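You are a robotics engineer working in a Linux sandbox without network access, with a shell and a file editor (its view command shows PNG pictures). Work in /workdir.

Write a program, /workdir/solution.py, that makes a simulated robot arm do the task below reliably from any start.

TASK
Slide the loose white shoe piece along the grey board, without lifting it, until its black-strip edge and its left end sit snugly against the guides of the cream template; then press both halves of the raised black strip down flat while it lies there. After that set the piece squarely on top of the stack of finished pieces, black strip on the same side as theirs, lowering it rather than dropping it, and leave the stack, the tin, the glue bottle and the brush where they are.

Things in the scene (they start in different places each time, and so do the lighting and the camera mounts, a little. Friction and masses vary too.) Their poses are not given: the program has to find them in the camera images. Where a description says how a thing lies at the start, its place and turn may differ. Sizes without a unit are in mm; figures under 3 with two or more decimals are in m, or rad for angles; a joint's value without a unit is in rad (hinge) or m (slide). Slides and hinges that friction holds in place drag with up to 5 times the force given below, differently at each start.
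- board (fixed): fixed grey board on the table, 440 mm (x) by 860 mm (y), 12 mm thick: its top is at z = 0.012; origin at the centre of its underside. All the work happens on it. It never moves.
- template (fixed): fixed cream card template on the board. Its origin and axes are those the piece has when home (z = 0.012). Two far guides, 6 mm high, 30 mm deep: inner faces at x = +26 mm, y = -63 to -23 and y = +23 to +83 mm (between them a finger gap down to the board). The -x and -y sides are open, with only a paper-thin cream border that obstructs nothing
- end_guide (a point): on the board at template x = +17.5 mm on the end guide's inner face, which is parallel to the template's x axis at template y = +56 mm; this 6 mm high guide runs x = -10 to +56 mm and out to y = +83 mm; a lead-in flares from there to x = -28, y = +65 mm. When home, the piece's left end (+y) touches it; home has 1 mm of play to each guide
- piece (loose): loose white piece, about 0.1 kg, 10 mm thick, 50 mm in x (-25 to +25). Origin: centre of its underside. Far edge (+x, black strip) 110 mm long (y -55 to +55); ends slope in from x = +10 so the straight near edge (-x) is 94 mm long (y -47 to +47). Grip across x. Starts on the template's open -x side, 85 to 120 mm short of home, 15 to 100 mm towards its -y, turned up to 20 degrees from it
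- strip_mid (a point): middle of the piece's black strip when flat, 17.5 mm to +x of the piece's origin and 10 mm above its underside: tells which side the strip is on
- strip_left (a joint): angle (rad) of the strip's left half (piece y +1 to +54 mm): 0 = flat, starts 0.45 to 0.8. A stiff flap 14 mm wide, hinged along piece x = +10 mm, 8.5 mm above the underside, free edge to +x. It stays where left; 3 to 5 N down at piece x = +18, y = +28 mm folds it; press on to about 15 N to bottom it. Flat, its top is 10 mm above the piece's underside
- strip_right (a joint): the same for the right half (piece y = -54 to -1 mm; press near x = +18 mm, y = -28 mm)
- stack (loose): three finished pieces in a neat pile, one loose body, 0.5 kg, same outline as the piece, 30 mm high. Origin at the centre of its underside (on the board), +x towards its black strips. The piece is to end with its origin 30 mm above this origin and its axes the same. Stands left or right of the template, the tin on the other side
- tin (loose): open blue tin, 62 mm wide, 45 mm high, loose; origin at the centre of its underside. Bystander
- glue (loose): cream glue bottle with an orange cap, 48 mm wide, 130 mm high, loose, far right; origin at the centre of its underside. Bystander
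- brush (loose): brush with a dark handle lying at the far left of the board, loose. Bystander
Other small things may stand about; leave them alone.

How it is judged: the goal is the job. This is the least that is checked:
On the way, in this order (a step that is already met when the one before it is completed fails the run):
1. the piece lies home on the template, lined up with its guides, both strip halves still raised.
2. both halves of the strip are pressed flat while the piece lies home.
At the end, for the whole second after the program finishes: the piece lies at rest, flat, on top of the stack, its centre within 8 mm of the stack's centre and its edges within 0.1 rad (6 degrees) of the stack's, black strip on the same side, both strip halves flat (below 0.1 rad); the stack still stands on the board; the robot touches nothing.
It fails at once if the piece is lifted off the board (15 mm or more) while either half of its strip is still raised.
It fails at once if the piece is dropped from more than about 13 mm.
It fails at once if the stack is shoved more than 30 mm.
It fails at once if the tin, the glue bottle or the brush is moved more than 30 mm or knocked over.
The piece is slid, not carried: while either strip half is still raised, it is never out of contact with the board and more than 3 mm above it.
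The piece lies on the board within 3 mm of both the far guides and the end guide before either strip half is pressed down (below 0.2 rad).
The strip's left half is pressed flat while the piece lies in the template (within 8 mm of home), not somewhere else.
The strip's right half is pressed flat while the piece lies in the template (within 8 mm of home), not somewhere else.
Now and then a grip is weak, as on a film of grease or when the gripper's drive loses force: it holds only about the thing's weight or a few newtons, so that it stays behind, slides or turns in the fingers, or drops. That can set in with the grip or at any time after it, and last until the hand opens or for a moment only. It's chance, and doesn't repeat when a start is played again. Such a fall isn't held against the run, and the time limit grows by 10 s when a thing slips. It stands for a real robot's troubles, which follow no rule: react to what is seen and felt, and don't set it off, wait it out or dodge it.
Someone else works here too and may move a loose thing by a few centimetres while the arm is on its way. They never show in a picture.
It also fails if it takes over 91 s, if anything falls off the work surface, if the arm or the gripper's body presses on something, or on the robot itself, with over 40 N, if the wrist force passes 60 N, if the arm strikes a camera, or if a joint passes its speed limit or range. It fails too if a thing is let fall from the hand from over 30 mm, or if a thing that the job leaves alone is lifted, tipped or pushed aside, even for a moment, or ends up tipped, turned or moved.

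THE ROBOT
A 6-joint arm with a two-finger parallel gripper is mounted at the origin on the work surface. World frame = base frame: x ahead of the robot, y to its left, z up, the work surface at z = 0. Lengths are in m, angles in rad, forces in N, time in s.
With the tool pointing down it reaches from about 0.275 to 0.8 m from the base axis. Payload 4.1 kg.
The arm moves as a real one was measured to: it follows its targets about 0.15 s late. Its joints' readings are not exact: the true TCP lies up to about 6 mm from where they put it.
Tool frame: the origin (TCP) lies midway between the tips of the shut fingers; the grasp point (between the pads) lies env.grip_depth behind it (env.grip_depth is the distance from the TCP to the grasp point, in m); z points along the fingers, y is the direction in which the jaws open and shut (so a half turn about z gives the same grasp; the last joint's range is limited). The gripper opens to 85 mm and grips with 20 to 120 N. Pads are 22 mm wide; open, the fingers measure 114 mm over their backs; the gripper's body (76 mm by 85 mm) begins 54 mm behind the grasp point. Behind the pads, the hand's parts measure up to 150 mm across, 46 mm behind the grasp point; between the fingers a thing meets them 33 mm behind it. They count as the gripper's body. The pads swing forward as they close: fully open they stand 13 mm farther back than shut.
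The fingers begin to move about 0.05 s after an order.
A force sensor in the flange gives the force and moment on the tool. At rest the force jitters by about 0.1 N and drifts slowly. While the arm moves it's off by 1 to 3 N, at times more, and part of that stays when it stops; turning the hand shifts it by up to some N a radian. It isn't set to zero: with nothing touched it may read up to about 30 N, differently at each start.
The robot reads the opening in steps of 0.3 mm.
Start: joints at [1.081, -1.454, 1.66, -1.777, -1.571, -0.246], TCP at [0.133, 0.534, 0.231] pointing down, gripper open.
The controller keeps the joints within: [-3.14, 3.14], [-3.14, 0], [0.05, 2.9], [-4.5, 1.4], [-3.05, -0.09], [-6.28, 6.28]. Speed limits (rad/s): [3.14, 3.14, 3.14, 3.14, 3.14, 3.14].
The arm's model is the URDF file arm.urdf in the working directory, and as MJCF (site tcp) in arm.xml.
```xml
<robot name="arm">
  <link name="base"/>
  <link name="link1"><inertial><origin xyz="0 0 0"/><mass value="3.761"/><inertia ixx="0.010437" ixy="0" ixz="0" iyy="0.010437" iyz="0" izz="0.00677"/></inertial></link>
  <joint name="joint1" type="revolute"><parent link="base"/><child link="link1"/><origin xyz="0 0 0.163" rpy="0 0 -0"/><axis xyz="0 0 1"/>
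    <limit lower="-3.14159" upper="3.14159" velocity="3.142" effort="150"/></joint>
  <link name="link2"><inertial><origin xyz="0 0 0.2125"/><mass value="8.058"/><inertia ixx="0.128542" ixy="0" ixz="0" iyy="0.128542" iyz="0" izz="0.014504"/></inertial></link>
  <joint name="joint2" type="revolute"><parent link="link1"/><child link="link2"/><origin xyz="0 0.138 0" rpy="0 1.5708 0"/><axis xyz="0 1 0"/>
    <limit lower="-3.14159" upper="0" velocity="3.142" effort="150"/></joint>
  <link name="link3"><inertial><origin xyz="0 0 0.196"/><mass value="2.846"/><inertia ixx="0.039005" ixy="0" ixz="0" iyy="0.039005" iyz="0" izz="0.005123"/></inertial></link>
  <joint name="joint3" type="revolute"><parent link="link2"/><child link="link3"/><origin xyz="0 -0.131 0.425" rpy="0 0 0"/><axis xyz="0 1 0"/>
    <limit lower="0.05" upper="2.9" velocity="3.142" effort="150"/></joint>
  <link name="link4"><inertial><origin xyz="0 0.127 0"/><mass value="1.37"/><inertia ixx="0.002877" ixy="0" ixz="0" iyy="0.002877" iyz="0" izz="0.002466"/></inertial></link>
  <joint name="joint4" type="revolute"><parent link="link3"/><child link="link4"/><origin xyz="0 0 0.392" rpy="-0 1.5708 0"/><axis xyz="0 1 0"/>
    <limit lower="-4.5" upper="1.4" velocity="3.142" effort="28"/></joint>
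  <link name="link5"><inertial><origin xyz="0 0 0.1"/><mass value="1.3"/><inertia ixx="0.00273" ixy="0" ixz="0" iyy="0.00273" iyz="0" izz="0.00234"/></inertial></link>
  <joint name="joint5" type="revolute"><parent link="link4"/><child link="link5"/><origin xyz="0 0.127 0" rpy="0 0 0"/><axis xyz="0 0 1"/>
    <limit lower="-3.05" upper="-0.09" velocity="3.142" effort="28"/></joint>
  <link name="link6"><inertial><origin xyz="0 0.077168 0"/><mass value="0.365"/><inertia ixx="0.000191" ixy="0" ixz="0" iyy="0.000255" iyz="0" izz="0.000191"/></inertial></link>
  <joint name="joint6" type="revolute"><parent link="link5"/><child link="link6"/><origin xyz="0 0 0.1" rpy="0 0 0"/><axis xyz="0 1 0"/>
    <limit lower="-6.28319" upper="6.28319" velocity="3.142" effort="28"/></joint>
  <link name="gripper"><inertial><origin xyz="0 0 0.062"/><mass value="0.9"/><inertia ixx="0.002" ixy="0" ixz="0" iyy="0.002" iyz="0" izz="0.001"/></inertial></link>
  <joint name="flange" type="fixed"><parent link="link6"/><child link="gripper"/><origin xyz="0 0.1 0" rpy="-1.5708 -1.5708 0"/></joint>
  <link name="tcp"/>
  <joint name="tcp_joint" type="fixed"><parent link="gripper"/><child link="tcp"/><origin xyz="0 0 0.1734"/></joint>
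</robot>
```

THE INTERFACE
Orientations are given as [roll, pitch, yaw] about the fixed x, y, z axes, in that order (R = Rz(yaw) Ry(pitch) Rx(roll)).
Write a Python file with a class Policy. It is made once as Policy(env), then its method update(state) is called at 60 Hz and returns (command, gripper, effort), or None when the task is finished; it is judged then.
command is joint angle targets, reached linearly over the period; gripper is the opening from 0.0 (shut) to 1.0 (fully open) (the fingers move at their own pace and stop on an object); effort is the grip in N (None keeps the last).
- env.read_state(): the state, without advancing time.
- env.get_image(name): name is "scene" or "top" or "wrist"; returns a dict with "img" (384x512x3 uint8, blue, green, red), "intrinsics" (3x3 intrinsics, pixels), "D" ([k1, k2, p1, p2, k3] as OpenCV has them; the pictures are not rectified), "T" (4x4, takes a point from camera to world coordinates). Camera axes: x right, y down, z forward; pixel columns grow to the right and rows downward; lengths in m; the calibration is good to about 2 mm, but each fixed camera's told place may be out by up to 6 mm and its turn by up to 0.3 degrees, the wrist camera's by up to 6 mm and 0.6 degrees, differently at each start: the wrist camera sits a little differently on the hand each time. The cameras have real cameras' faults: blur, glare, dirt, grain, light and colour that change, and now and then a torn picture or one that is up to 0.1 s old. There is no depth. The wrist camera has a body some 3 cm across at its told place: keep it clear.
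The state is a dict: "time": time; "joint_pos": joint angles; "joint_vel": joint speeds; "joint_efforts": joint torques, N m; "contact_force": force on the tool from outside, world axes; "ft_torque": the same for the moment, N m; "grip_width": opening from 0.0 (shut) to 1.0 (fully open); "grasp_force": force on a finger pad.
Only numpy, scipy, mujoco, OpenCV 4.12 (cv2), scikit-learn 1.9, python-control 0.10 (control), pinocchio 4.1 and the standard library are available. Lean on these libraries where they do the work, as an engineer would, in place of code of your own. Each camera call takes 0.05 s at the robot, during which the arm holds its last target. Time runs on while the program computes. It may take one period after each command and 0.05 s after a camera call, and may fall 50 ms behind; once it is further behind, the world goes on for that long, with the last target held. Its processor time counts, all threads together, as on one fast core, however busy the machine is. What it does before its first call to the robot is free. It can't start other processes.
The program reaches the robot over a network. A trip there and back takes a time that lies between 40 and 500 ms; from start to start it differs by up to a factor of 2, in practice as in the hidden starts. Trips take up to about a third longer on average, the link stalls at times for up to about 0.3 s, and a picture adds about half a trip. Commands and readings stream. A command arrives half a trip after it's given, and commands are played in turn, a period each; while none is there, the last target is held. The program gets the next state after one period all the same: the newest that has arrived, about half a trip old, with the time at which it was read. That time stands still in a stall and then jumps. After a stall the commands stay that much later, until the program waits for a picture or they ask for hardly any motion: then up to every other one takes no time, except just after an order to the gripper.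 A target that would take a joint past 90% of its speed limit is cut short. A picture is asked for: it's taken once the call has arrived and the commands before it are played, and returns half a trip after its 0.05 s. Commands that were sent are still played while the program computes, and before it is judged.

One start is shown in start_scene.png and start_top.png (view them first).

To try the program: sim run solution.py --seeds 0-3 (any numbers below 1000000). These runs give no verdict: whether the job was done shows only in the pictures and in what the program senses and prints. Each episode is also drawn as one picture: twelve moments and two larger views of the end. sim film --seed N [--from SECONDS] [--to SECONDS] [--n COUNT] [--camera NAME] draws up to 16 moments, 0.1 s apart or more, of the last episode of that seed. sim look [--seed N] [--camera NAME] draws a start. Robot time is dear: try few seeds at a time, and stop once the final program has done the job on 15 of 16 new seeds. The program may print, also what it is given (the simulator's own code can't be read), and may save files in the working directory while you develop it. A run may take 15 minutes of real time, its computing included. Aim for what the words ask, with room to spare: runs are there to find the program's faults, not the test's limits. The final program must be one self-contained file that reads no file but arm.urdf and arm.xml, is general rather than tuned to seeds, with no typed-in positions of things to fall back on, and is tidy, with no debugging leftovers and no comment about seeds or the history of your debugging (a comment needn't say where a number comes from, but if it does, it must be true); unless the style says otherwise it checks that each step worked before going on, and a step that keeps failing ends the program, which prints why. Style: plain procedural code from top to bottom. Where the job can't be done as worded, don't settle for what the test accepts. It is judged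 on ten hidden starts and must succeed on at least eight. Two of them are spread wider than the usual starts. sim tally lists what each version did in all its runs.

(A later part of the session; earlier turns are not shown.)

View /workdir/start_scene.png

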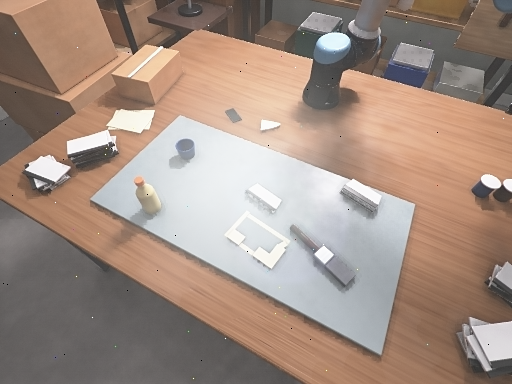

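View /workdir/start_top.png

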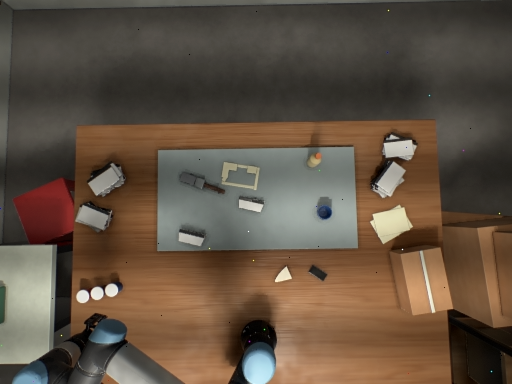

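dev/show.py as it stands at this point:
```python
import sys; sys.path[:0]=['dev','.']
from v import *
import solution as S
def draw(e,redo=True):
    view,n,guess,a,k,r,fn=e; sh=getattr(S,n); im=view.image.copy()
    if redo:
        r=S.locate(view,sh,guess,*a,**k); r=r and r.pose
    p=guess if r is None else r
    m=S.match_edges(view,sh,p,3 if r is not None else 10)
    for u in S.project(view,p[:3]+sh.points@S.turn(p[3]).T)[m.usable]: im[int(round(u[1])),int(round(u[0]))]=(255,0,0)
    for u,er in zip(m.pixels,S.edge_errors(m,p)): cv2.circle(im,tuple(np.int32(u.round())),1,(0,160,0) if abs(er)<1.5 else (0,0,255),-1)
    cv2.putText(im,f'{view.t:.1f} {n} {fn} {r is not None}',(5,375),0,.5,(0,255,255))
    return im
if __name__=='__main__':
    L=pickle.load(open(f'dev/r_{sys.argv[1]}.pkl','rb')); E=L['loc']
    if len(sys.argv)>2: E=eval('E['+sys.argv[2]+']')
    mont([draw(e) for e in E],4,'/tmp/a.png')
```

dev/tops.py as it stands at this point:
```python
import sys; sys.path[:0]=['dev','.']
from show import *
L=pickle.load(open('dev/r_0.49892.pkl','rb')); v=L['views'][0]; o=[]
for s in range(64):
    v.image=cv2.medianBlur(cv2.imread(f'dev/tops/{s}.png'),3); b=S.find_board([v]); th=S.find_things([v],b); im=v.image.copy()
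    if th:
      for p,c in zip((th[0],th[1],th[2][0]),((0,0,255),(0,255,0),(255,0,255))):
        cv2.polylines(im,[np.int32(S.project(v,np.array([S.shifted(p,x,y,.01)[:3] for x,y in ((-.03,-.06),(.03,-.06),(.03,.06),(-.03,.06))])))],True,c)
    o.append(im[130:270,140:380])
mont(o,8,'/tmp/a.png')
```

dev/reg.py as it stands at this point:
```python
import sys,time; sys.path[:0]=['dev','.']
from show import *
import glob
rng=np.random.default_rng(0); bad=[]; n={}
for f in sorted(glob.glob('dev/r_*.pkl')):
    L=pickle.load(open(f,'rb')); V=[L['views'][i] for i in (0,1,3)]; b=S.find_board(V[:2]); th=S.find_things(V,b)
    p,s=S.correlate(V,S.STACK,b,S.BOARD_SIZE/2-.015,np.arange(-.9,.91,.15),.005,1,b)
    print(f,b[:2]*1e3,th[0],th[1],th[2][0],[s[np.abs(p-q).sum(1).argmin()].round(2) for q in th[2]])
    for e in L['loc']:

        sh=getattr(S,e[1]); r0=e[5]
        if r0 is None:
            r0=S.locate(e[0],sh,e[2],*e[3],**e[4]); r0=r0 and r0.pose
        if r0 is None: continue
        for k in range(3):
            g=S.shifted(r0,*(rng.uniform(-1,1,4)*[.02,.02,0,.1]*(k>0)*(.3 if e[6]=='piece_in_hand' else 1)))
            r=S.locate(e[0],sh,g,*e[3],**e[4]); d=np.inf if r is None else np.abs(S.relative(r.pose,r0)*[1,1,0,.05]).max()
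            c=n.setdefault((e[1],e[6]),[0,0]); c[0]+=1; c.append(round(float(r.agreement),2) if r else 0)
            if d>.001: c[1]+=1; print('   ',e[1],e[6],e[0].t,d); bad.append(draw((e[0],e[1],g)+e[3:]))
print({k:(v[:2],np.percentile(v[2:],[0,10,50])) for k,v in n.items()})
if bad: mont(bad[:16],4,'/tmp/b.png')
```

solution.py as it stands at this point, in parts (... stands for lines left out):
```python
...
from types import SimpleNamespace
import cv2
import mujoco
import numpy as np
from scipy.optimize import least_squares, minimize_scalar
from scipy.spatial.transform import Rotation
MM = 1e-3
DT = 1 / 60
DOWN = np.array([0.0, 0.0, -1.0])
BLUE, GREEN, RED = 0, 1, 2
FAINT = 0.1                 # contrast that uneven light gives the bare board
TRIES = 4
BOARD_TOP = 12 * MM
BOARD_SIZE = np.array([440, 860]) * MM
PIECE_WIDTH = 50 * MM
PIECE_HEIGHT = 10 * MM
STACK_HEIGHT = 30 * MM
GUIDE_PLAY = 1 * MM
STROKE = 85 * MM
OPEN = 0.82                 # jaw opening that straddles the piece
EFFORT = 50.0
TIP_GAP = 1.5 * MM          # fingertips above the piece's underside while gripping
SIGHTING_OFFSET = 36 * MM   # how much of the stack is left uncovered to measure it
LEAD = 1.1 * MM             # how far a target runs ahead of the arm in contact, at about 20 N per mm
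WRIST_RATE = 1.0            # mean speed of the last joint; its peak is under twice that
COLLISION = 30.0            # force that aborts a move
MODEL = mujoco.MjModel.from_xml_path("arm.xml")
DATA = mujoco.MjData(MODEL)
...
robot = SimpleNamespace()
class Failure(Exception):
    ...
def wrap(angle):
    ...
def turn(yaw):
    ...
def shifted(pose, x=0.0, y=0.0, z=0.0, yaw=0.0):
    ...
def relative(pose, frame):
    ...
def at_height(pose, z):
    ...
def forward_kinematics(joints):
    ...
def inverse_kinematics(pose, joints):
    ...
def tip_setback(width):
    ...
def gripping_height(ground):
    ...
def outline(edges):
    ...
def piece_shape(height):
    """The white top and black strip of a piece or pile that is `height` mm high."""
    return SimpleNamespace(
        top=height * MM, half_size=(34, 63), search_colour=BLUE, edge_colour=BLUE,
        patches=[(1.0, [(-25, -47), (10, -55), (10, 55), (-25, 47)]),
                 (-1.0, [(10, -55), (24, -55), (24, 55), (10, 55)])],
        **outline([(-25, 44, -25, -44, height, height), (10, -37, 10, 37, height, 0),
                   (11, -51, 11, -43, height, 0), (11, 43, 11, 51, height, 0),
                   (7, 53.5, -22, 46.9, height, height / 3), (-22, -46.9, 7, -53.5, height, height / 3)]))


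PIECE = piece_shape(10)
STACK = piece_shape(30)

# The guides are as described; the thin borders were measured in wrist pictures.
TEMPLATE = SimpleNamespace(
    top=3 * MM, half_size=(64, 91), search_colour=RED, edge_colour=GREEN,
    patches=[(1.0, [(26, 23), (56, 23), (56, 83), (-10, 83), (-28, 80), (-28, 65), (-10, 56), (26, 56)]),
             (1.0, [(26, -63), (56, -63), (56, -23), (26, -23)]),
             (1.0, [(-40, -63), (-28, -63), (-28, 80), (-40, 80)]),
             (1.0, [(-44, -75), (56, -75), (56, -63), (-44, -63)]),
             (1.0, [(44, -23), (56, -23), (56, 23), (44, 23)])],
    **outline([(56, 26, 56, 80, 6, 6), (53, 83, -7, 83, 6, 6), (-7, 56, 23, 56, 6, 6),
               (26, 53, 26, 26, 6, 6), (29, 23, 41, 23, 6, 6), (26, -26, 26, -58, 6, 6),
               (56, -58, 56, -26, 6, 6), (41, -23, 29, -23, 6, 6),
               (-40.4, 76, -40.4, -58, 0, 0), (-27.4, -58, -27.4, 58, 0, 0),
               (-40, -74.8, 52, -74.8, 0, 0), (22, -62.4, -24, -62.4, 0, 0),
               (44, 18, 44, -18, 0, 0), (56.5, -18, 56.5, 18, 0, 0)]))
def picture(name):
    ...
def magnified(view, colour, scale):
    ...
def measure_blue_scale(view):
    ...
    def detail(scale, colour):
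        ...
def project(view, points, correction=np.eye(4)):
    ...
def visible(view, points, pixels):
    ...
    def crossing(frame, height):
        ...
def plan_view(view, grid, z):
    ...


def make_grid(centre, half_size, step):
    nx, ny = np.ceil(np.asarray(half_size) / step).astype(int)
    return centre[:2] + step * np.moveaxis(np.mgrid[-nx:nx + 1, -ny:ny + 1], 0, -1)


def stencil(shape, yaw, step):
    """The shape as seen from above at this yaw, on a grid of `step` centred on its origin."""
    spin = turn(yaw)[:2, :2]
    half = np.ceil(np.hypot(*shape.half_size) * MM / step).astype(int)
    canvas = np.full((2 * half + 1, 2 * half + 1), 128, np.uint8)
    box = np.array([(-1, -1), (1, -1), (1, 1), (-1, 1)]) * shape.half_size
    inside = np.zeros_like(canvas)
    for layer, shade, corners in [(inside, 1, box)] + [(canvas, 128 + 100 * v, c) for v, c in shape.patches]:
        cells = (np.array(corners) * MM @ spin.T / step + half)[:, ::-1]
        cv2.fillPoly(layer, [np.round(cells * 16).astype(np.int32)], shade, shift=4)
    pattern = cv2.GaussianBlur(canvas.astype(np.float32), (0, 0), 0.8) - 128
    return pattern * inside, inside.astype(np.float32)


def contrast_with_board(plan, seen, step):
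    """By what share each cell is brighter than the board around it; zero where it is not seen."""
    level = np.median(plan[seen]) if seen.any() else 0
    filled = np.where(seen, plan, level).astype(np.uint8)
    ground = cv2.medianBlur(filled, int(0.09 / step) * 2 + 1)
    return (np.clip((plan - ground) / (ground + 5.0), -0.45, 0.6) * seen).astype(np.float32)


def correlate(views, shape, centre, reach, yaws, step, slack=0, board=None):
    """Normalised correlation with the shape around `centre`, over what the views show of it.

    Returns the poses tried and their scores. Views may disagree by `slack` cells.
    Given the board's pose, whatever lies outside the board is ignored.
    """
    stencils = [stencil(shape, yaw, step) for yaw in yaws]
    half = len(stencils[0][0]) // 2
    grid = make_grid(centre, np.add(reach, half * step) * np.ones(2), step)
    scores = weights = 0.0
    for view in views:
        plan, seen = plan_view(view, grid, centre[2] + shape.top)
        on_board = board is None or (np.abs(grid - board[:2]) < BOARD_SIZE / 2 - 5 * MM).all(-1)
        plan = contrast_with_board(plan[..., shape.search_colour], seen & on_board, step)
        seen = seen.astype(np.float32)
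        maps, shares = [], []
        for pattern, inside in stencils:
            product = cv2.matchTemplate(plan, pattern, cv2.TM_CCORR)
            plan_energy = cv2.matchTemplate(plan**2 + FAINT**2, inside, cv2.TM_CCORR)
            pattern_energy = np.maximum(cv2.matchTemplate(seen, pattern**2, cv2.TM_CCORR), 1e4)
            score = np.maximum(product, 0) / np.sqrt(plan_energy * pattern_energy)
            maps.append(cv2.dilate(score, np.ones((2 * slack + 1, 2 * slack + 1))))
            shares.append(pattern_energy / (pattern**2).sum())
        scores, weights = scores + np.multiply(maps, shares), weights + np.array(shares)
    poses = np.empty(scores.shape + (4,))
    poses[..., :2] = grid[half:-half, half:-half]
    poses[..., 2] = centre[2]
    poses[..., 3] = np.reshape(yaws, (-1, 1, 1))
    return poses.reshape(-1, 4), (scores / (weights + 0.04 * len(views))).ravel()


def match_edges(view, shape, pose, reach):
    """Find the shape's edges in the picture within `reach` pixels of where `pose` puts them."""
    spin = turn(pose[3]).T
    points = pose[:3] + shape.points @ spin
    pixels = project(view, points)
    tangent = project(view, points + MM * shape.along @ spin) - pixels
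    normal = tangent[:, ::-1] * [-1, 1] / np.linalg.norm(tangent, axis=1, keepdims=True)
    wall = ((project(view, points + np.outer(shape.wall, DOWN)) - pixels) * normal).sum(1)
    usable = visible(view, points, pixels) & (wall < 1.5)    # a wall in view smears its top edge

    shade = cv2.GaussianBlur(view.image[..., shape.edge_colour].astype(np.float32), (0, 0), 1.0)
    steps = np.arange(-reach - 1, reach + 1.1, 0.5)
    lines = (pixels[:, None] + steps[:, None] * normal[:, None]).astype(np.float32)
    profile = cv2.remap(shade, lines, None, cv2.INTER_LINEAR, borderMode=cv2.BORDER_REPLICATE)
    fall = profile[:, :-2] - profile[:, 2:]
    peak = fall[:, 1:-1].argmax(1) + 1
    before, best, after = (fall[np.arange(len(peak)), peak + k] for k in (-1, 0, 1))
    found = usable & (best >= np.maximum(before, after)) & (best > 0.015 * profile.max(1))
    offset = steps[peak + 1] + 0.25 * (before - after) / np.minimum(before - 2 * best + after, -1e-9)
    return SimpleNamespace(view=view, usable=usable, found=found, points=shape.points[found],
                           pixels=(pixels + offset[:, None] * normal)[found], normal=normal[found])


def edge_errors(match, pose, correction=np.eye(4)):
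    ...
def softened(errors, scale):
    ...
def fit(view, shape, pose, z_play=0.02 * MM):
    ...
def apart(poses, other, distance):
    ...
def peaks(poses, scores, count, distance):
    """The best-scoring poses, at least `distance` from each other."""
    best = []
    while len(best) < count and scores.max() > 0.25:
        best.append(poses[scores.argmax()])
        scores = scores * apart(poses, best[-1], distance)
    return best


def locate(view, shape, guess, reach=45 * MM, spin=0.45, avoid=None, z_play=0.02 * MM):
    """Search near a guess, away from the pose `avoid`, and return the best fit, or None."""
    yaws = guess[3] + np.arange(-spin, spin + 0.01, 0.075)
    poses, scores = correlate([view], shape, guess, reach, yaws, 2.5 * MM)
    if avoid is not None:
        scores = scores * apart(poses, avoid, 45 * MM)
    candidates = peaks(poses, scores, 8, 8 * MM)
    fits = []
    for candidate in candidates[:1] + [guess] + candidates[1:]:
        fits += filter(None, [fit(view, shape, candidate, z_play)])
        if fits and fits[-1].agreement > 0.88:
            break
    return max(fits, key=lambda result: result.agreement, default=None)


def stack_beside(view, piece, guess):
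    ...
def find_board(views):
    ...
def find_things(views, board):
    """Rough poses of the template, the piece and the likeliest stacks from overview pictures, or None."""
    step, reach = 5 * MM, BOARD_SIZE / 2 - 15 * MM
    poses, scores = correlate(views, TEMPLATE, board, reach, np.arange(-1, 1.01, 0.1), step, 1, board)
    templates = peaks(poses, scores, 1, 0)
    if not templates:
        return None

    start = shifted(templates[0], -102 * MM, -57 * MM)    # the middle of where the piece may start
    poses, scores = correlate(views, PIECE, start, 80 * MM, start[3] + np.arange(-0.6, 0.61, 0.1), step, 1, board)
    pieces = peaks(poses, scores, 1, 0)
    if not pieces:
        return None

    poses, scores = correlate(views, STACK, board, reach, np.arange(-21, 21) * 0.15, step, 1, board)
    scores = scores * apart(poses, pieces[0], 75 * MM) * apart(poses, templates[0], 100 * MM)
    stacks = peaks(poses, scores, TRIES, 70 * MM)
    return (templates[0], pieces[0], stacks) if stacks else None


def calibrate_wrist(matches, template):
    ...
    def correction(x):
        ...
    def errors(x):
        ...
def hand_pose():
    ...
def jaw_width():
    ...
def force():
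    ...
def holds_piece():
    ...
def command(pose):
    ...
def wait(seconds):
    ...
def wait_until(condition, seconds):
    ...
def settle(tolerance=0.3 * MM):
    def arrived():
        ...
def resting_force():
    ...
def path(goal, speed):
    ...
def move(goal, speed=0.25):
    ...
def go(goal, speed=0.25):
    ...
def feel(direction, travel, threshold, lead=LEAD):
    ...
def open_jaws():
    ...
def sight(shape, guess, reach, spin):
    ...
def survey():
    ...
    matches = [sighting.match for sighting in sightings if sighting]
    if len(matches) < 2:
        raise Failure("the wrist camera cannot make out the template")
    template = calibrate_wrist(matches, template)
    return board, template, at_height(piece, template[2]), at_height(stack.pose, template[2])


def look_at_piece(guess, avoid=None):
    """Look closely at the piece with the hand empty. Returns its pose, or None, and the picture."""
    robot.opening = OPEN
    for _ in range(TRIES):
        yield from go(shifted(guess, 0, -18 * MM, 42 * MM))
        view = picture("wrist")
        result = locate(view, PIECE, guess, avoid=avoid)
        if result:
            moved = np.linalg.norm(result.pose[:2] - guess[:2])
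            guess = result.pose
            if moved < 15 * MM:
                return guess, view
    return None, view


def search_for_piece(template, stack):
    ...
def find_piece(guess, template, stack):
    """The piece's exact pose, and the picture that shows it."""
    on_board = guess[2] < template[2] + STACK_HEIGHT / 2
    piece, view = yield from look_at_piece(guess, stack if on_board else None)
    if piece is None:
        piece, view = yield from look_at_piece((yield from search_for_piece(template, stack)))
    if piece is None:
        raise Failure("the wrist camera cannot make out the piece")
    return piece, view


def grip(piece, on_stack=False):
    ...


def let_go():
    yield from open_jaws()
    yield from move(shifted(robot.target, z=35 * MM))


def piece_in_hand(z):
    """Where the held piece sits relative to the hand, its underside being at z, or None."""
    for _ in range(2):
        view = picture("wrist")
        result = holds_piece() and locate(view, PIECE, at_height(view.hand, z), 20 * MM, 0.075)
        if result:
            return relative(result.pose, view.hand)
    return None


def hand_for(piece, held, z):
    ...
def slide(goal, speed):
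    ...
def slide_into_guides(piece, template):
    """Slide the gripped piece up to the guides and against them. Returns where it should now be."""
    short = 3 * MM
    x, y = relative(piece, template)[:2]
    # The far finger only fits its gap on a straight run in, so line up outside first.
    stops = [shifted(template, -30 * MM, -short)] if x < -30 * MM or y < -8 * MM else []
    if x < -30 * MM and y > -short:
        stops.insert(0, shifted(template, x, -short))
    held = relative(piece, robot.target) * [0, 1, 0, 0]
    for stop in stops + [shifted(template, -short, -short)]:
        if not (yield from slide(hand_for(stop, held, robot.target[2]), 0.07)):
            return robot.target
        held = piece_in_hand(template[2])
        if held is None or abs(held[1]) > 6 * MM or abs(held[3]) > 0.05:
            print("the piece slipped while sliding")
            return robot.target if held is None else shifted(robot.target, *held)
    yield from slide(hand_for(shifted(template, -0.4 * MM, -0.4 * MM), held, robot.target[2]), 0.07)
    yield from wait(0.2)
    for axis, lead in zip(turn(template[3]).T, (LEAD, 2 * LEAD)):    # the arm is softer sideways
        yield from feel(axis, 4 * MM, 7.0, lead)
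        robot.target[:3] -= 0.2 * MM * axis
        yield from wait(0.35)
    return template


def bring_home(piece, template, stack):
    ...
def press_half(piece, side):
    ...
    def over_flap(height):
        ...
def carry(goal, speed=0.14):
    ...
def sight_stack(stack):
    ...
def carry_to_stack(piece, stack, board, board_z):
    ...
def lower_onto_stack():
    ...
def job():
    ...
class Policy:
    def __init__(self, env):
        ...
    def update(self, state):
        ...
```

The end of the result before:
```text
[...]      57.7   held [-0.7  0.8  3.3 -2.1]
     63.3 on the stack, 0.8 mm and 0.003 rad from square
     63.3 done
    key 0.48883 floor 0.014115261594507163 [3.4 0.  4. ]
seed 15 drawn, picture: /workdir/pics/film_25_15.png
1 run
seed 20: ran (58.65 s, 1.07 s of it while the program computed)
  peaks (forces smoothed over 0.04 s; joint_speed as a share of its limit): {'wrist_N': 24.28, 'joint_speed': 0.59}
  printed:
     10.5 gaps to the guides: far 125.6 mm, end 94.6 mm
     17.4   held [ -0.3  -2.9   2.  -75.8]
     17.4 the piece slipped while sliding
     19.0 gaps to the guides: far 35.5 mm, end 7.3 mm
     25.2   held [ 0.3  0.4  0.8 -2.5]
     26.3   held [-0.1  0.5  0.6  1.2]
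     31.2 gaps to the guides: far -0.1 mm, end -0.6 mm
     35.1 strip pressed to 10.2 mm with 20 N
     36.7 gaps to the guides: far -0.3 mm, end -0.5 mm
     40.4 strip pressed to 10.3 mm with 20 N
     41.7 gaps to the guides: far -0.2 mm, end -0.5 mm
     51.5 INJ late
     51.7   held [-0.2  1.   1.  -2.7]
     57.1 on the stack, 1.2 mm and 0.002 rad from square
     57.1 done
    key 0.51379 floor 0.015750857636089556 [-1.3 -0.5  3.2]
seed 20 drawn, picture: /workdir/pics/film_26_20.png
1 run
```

```bash
cd /workdir; python dev/show.py 0.51257; cp /tmp/a.png /tmp/b.png; python dev/show.py 0.51379 -8:; python - <<'E'
import pickle,numpy as np
L=pickle.load(open('dev/r_0.51257.pkl','rb'))
for e in L['loc']: print(e[1],e[2])
E
```

View /tmp/b.png

View /tmp/a.png

```text
TEMPLATE [0.58257061 0.11534362 0.012      0.2       ]
STACK [0.40257061 0.22534362 0.012      3.        ]
STACK [0.40257061 0.22534362 0.012      3.        ]
STACK [ 0.73757061 -0.18465638  0.012      -2.1       ]
STACK [ 0.73757061 -0.18465638  0.012      -2.1       ]
STACK [ 0.59257061 -0.39465638  0.012      -1.65      ]
STACK [ 0.59257061 -0.39465638  0.012      -1.65      ]
STACK [0.60757061 0.40534362 0.012      1.65      ]
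STACK [0.60757061 0.40534362 0.012      1.65      ]
```

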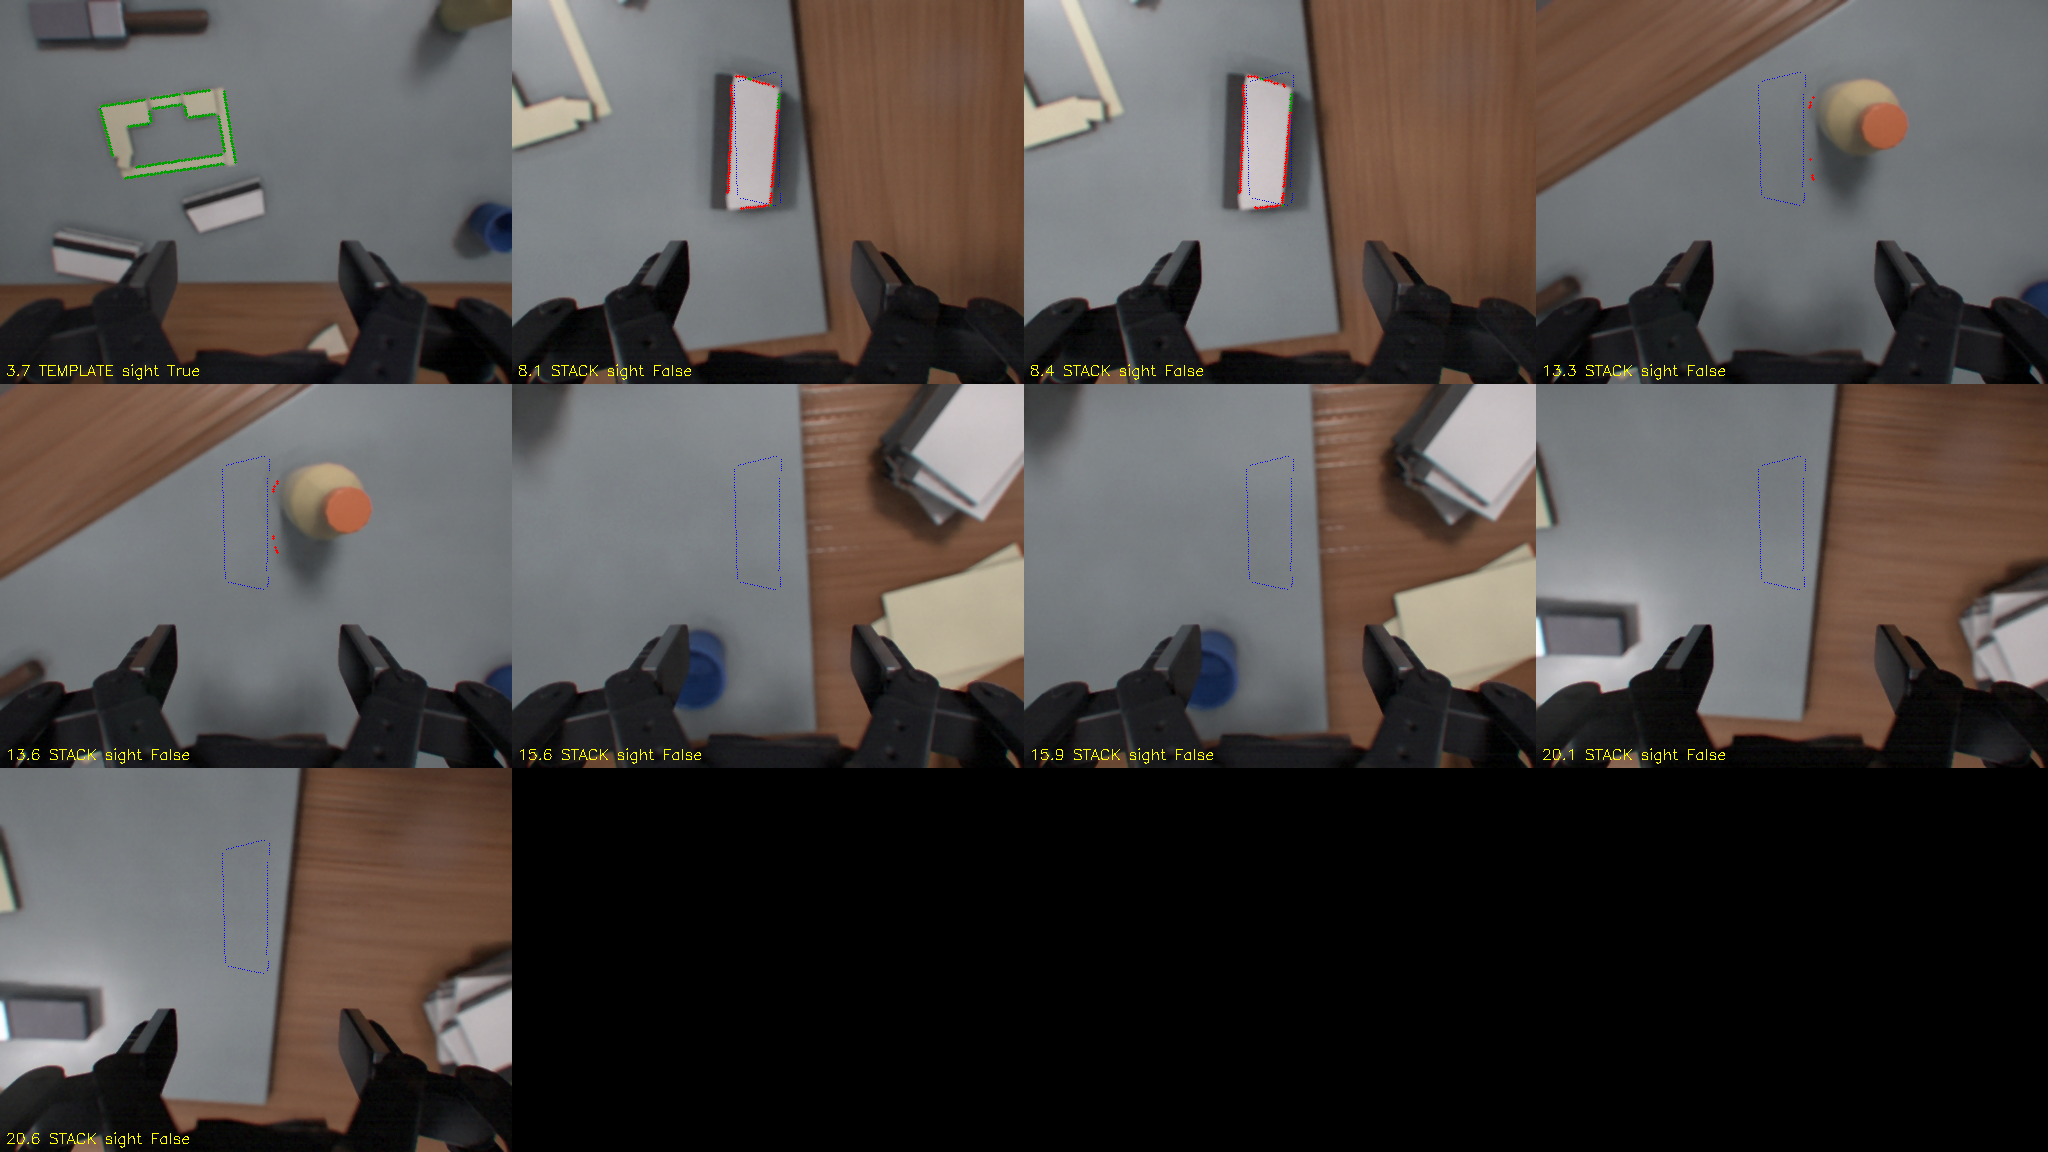

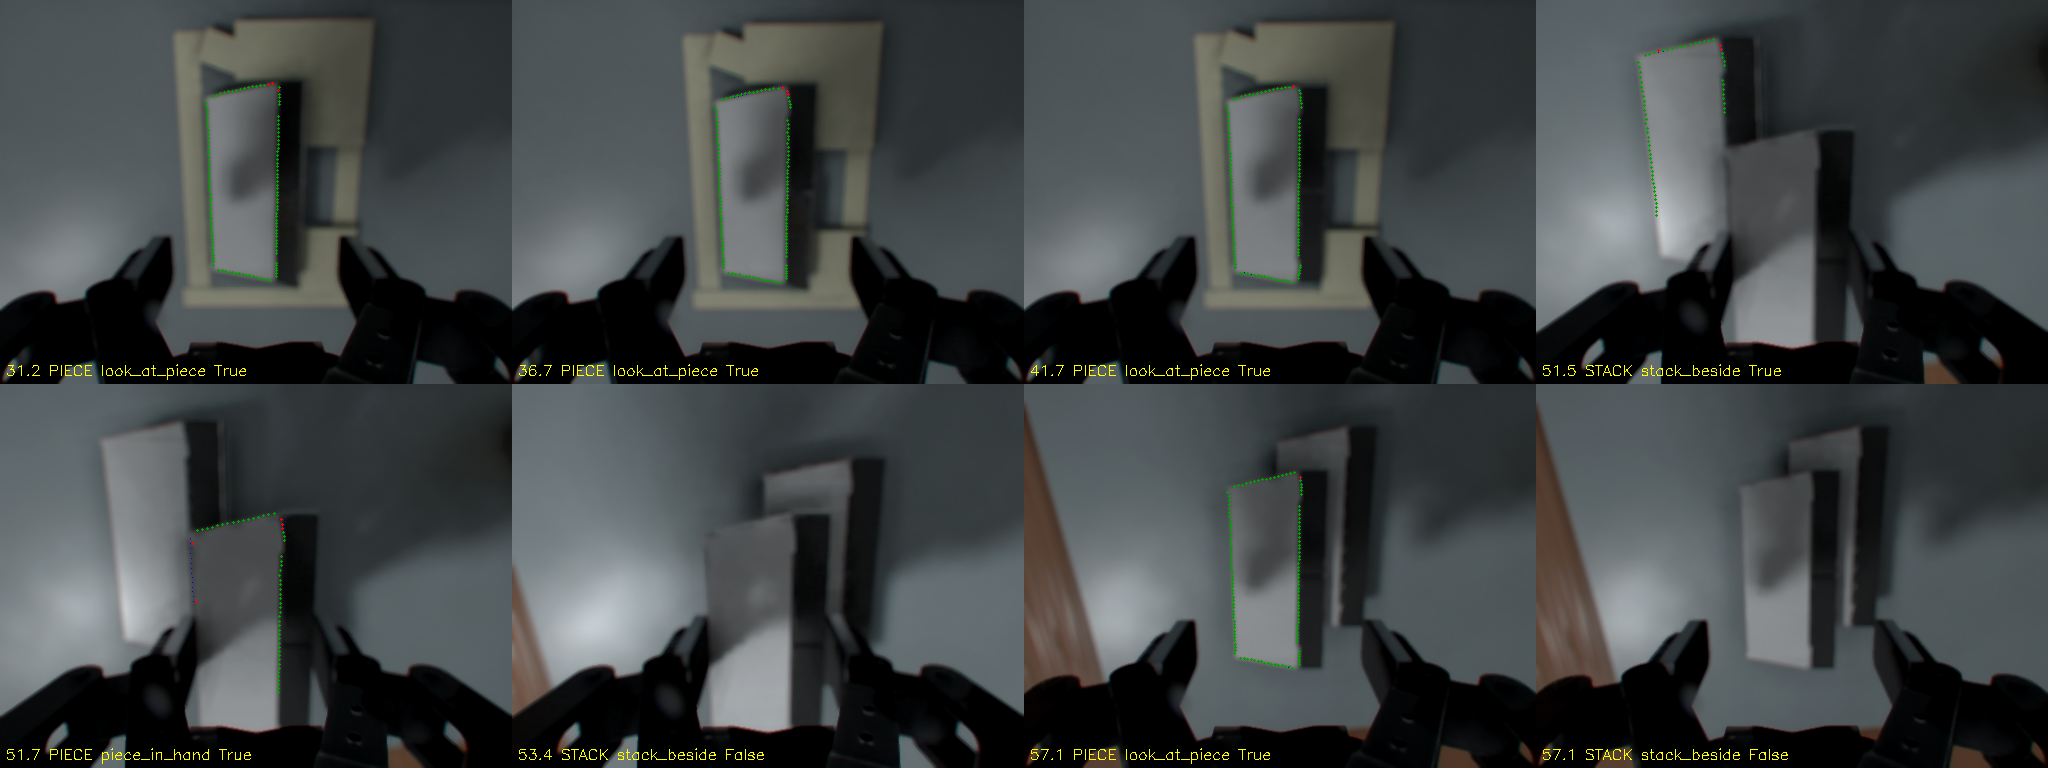

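```bash
cd /workdir; python - <<'E'
s=open('solution.py').read()
def rep(a,b):
    global s
    assert s.count(a)==1,a
    s=s.replace(a,b)
def between(a,b,t):
    global s
    i=s.index(a); j=s.index(b,i); s=s[:i]+t+s[j:]
rep("np.arange(-21, 21) * 0.15","np.arange(-1.05, 1.06, 0.15)")
between("def correlate(","    stencils =",'''def correlate(views, shape, centre, reach, yaws, board):
    """Match the shape's brightness on the board around `centre`, in overview pictures.

    Returns the poses tried and their normalised correlation over what the views show of it.
    """
    step = 5 * MM
''')
rep("board is None or (np.abs","(np.abs")
rep("cv2.dilate(score, np.ones((2 * slack + 1, 2 * slack + 1))))","cv2.dilate(score, np.ones((3, 3))))    # the cameras disagree by about a cell")
between("    poses = np.empty","def match_edges",'''    poses = grid_poses(grid[half:-half, half:-half], centre[2], yaws)
    return poses, (scores / (weights + 0.04 * len(views))).ravel()


def correlate_edges(view, shape, centre, reach, yaws):
    """Match the directions of the shape's edges around `centre`, in a close-up, which shadows hardly upset."""
    step = 2 * MM
    half = int(np.hypot(*shape.half_size) * MM / step)
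    grid = make_grid(centre, np.full(2, reach + half * step), step)
    plan, seen = plan_view(view, grid, centre[2] + shape.top)
    slope = np.dstack(np.gradient(cv2.GaussianBlur(np.log(plan[..., shape.edge_colour] + 10), (0, 0), 0.8)))
    slope *= seen[..., None] / (np.linalg.norm(slope, axis=2, keepdims=True) + 0.025)
    weight = np.where(np.abs(shape.along[:, 0]) > 0.7, 2.0, 1.0)    # the short edges alone fix the place lengthwise
    scores = []
    for yaw in yaws:
        cells = tuple(np.round(shape.points @ turn(yaw)[:2].T / step + half).astype(int).T)
        inward, marks = np.zeros((2 * half + 1, 2 * half + 1, 2), np.float32), np.zeros((2 * half + 1,) * 2, np.float32)
        inward[cells], marks[cells] = weight[:, None] * shape.along @ turn(yaw + np.pi / 2)[:2].T, weight
        in_view = cv2.matchTemplate(seen.astype(np.float32), marks, cv2.TM_CCORR)
        scores.append(cv2.matchTemplate(slope, inward, cv2.TM_CCORR) / (in_view + 25))
    return grid_poses(grid[half:-half, half:-half], centre[2], yaws), np.ravel(scores)


''')
rep("def stencil(",'''def grid_poses(grid, z, yaws):
    poses = np.empty((len(yaws), *grid.shape[:2], 4))
    poses[..., :2], poses[..., 2], poses[..., 3] = grid, z, np.reshape(yaws, (-1, 1, 1))
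    return poses.reshape(-1, 4)


def stencil(''')
rep("correlate([view], shape, guess, reach, yaws, 2.5 * MM)","correlate_edges(view, shape, guess, reach, yaws)")
s=s.replace(", step, 1, board)",", board)")
rep("step, reach = 5 * MM, BOARD_SIZE / 2 - 15 * MM","reach = BOARD_SIZE / 2 - 15 * MM")
rep("scores.max() > 0.25","scores.max() > 0.2")
s=s.replace("search_colour=BLUE, edge_colour=BLUE","colour=BLUE").replace("search_colour=RED, edge_colour=GREEN","colour=GREEN").replace("shape.search_colour","shape.colour").replace("shape.edge_colour","shape.colour")
open('solution.py','w').write(s)
E
cat > dev/reg.py <<'E'
import sys,time; sys.path[:0]=['dev','.']
from show import *
import glob
rng=np.random.default_rng(0); bad=[]; n={}
for f in sorted(glob.glob('dev/r_*.pkl')):
    L=pickle.load(open(f,'rb')); V=[L['views'][i] for i in (0,1,3)]
    for v in L['views']+[e[0] for e in L['loc']]:
        if not hasattr(v,'cover'): v.cover=v.hand if getattr(v,'holding',0) else None
    b=S.find_board(V[:2]); th=S.find_things(V,b)
    print(f,th[0],th[1],th[2][0])
    for e in L['loc']:
        sh=getattr(S,e[1]); r0=e[5]
        if r0 is None:
            r0=S.locate(e[0],sh,e[2],*e[3],**e[4]); 
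            if r0: print('   new',e[1],e[6],e[0].t,r0.agreement,S.relative(r0.pose,e[2])*1e3)
            r0=r0 and r0.pose
        if r0 is None: continue
        for k in range(2):
            g=S.shifted(r0,*(rng.uniform(-1,1,4)*[.02,.02,0,.1]*(.5 if e[6]=='piece_in_hand' else 1)))
            t=time.process_time();r=S.locate(e[0],sh,g,*e[3],**e[4]);t=time.process_time()-t; d=np.inf if r is None else np.abs(S.relative(r.pose,r0)*[1,1,0,.05]).max()
            c=n.setdefault((e[1],e[6]),[0,0]); c[0]+=1; c.append((r.agreement if r else 0,t))
            if d>.001: c[1]+=1; print('   ',e[1],e[6],e[0].t,d); bad.append(draw((e[0],e[1],g)+e[3:]))
    e=L['loc'][-1]
    if e[6]=='look_at_piece' and e[5] is not None and e[5][2]>.03: print('   final beside',S.stack_beside(e[0],e[5],S.shifted(e[5],z=-.03)))
for k,v in n.items(): print(k,v[:2],np.percentile(v[2:],[0,10,50,100],axis=0).T.ravel())
if bad: mont(bad[:16],4,'/tmp/b.png')
E
python dev/reg.py; python dev/tops.py
```

View /tmp/a.png

```text
dev/r_0.47821.pkl [ 0.59 -0.05  0.01 -0.1 ] [ 0.49 -0.07  0.01  0.1 ] [ 0.57  0.23  0.01 -0.15]
   new STACK sight_stack 38.8333 0.9545454545454546 [ 0.47  2.96  0.   32.37]
   new STACK sight_stack 39.2667 0.9545454545454546 [ 0.38  2.92  0.   29.25]
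dev/r_0.48142.pkl [0.56 0.1  0.01 0.2 ] [0.46 0.02 0.01 0.2 ] [0.51 0.27 0.01 0.  ]
   new PIECE piece_in_hand 33.6083 0.8805970149253731 [ 0.23  0.25 -0.   -1.55]
   new PIECE piece_in_hand 33.6083 0.8805970149253731 [ 0.24  0.36 -0.   -1.73]
   final beside None
dev/r_0.48247.pkl [ 0.61  0.14  0.01 -0.2 ] [ 0.5   0.09  0.01 -0.4 ] [0.58 0.36 0.01 0.  ]
   final beside None
dev/r_0.48838.pkl [ 0.57 -0.06  0.01 -0.2 ] [ 0.46 -0.06  0.01 -0.5 ] [0.52 0.21 0.01 0.  ]
   final beside None
dev/r_0.48883.pkl [ 0.62 -0.02  0.01 -0.2 ] [ 0.51 -0.08  0.01 -0.3 ] [0.43 0.2  0.01 0.15]
dev/r_0.49137.pkl [ 0.59  0.02  0.01 -0.1 ] [ 0.47 -0.04  0.01 -0.4 ] [ 0.49 -0.22  0.01 -0.15]
   new STACK sight_stack 39.475 0.975 [-2.78 -0.57  0.    1.24]
   new STACK sight_stack 39.8917 0.95 [-2.7  -0.55  0.    2.18]
dev/r_0.49178.pkl [0.69 0.02 0.01 0.2 ] [ 0.6  -0.01  0.01  0.4 ] [ 0.44 -0.26  0.01 -0.15]
   final beside None
dev/r_0.49285.pkl [ 0.68  0.01  0.01 -0.2 ] [ 0.58 -0.01  0.01 -0.5 ] [ 0.52 -0.21  0.01 -0.15]
   final beside None
dev/r_0.49892.pkl [ 0.63 -0.06  0.01 -0.2 ] [ 0.54 -0.07  0.01 -0.  ] [ 0.62 -0.22  0.01 -0.3 ]
   new PIECE piece_in_hand 37.15 0.9552238805970149 [ 0.46  0.67 -0.   -2.76]
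   new PIECE piece_in_hand 37.15 0.9701492537313433 [ 0.45  0.66 -0.   -1.94]
   final beside None
dev/r_0.50100.pkl [ 0.57 -0.02  0.01 -0.1 ] [ 0.45 -0.08  0.01 -0.4 ] [0.57 0.29 0.01 0.  ]
   final beside None
dev/r_0.50587.pkl [ 0.58  0.09  0.01 -0.  ] [ 0.47  0.01  0.01 -0.2 ] [ 0.43 -0.23  0.01  0.  ]
   final beside None
dev/r_0.51257.pkl [0.58 0.12 0.01 0.2 ] [0.5  0.05 0.01 0.3 ] [ 0.42  0.23  0.01 -0.15]
   new STACK sight 8.1 0.7131782945736435 [ -3.67  -2.77  10.09 -76.37]
    STACK sight 8.1 0.003366203721814525
dev/r_0.51337.pkl [ 0.58 -0.03  0.01  0.2 ] [ 0.5  -0.09  0.01 -0.  ] [ 0.53 -0.24  0.01 -0.3 ]
   final beside None
dev/r_0.51379.pkl [ 0.61 -0.02  0.01 -0.  ] [ 0.51 -0.12  0.01  0.4 ] [ 0.53 -0.28  0.01 -0.15]
   new STACK stack_beside 57.1333 0.9571428571428572 [24.47 20.01  0.   -4.72]
dev/r_0.51570.pkl [ 0.57  0.14  0.01 -0.1 ] [ 0.46  0.13  0.01 -0.5 ] [0.57 0.33 0.01 0.15]
   final beside None
dev/r_0.51822.pkl [ 0.6   0.12  0.01 -0.1 ] [0.5  0.04 0.01 0.1 ] [0.44 0.23 0.01 0.  ]
   final beside None
dev/r_0.51854.pkl [ 0.61  0.01  0.01 -0.  ] [ 0.52 -0.04  0.01 -0.2 ] [ 0.45 -0.28  0.01  0.15]
   final beside None
('TEMPLATE', 'survey') [36, 0] [0.99 1.   1.   1.   0.02 0.02 0.02 0.03]
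('PIECE', 'look_at_piece') [162, 0] [0.89 0.93 0.97 1.   0.04 0.04 0.04 0.04]
('STACK', 'sight_stack') [32, 0] [0.89 0.9  0.95 0.98 0.04 0.04 0.04 0.04]
('PIECE', 'piece_in_hand') [78, 0] [0.68 0.8  0.88 0.99 0.01 0.02 0.02 0.12]
('TEMPLATE', 'sight') [62, 0] [0.97 1.   1.   1.   0.02 0.02 0.02 0.03]
('STACK', 'sight') [22, 1] [0.71 0.99 1.   1.   0.04 0.04 0.04 0.15]
('PIECE', 'search_for_piece') [2, 0] [1.   1.   1.   1.   0.49 0.5  0.52 0.56]
('STACK', 'stack_beside') [6, 0] [0.94 0.94 0.95 0.99 0.05 0.05 0.05 0.05]
```

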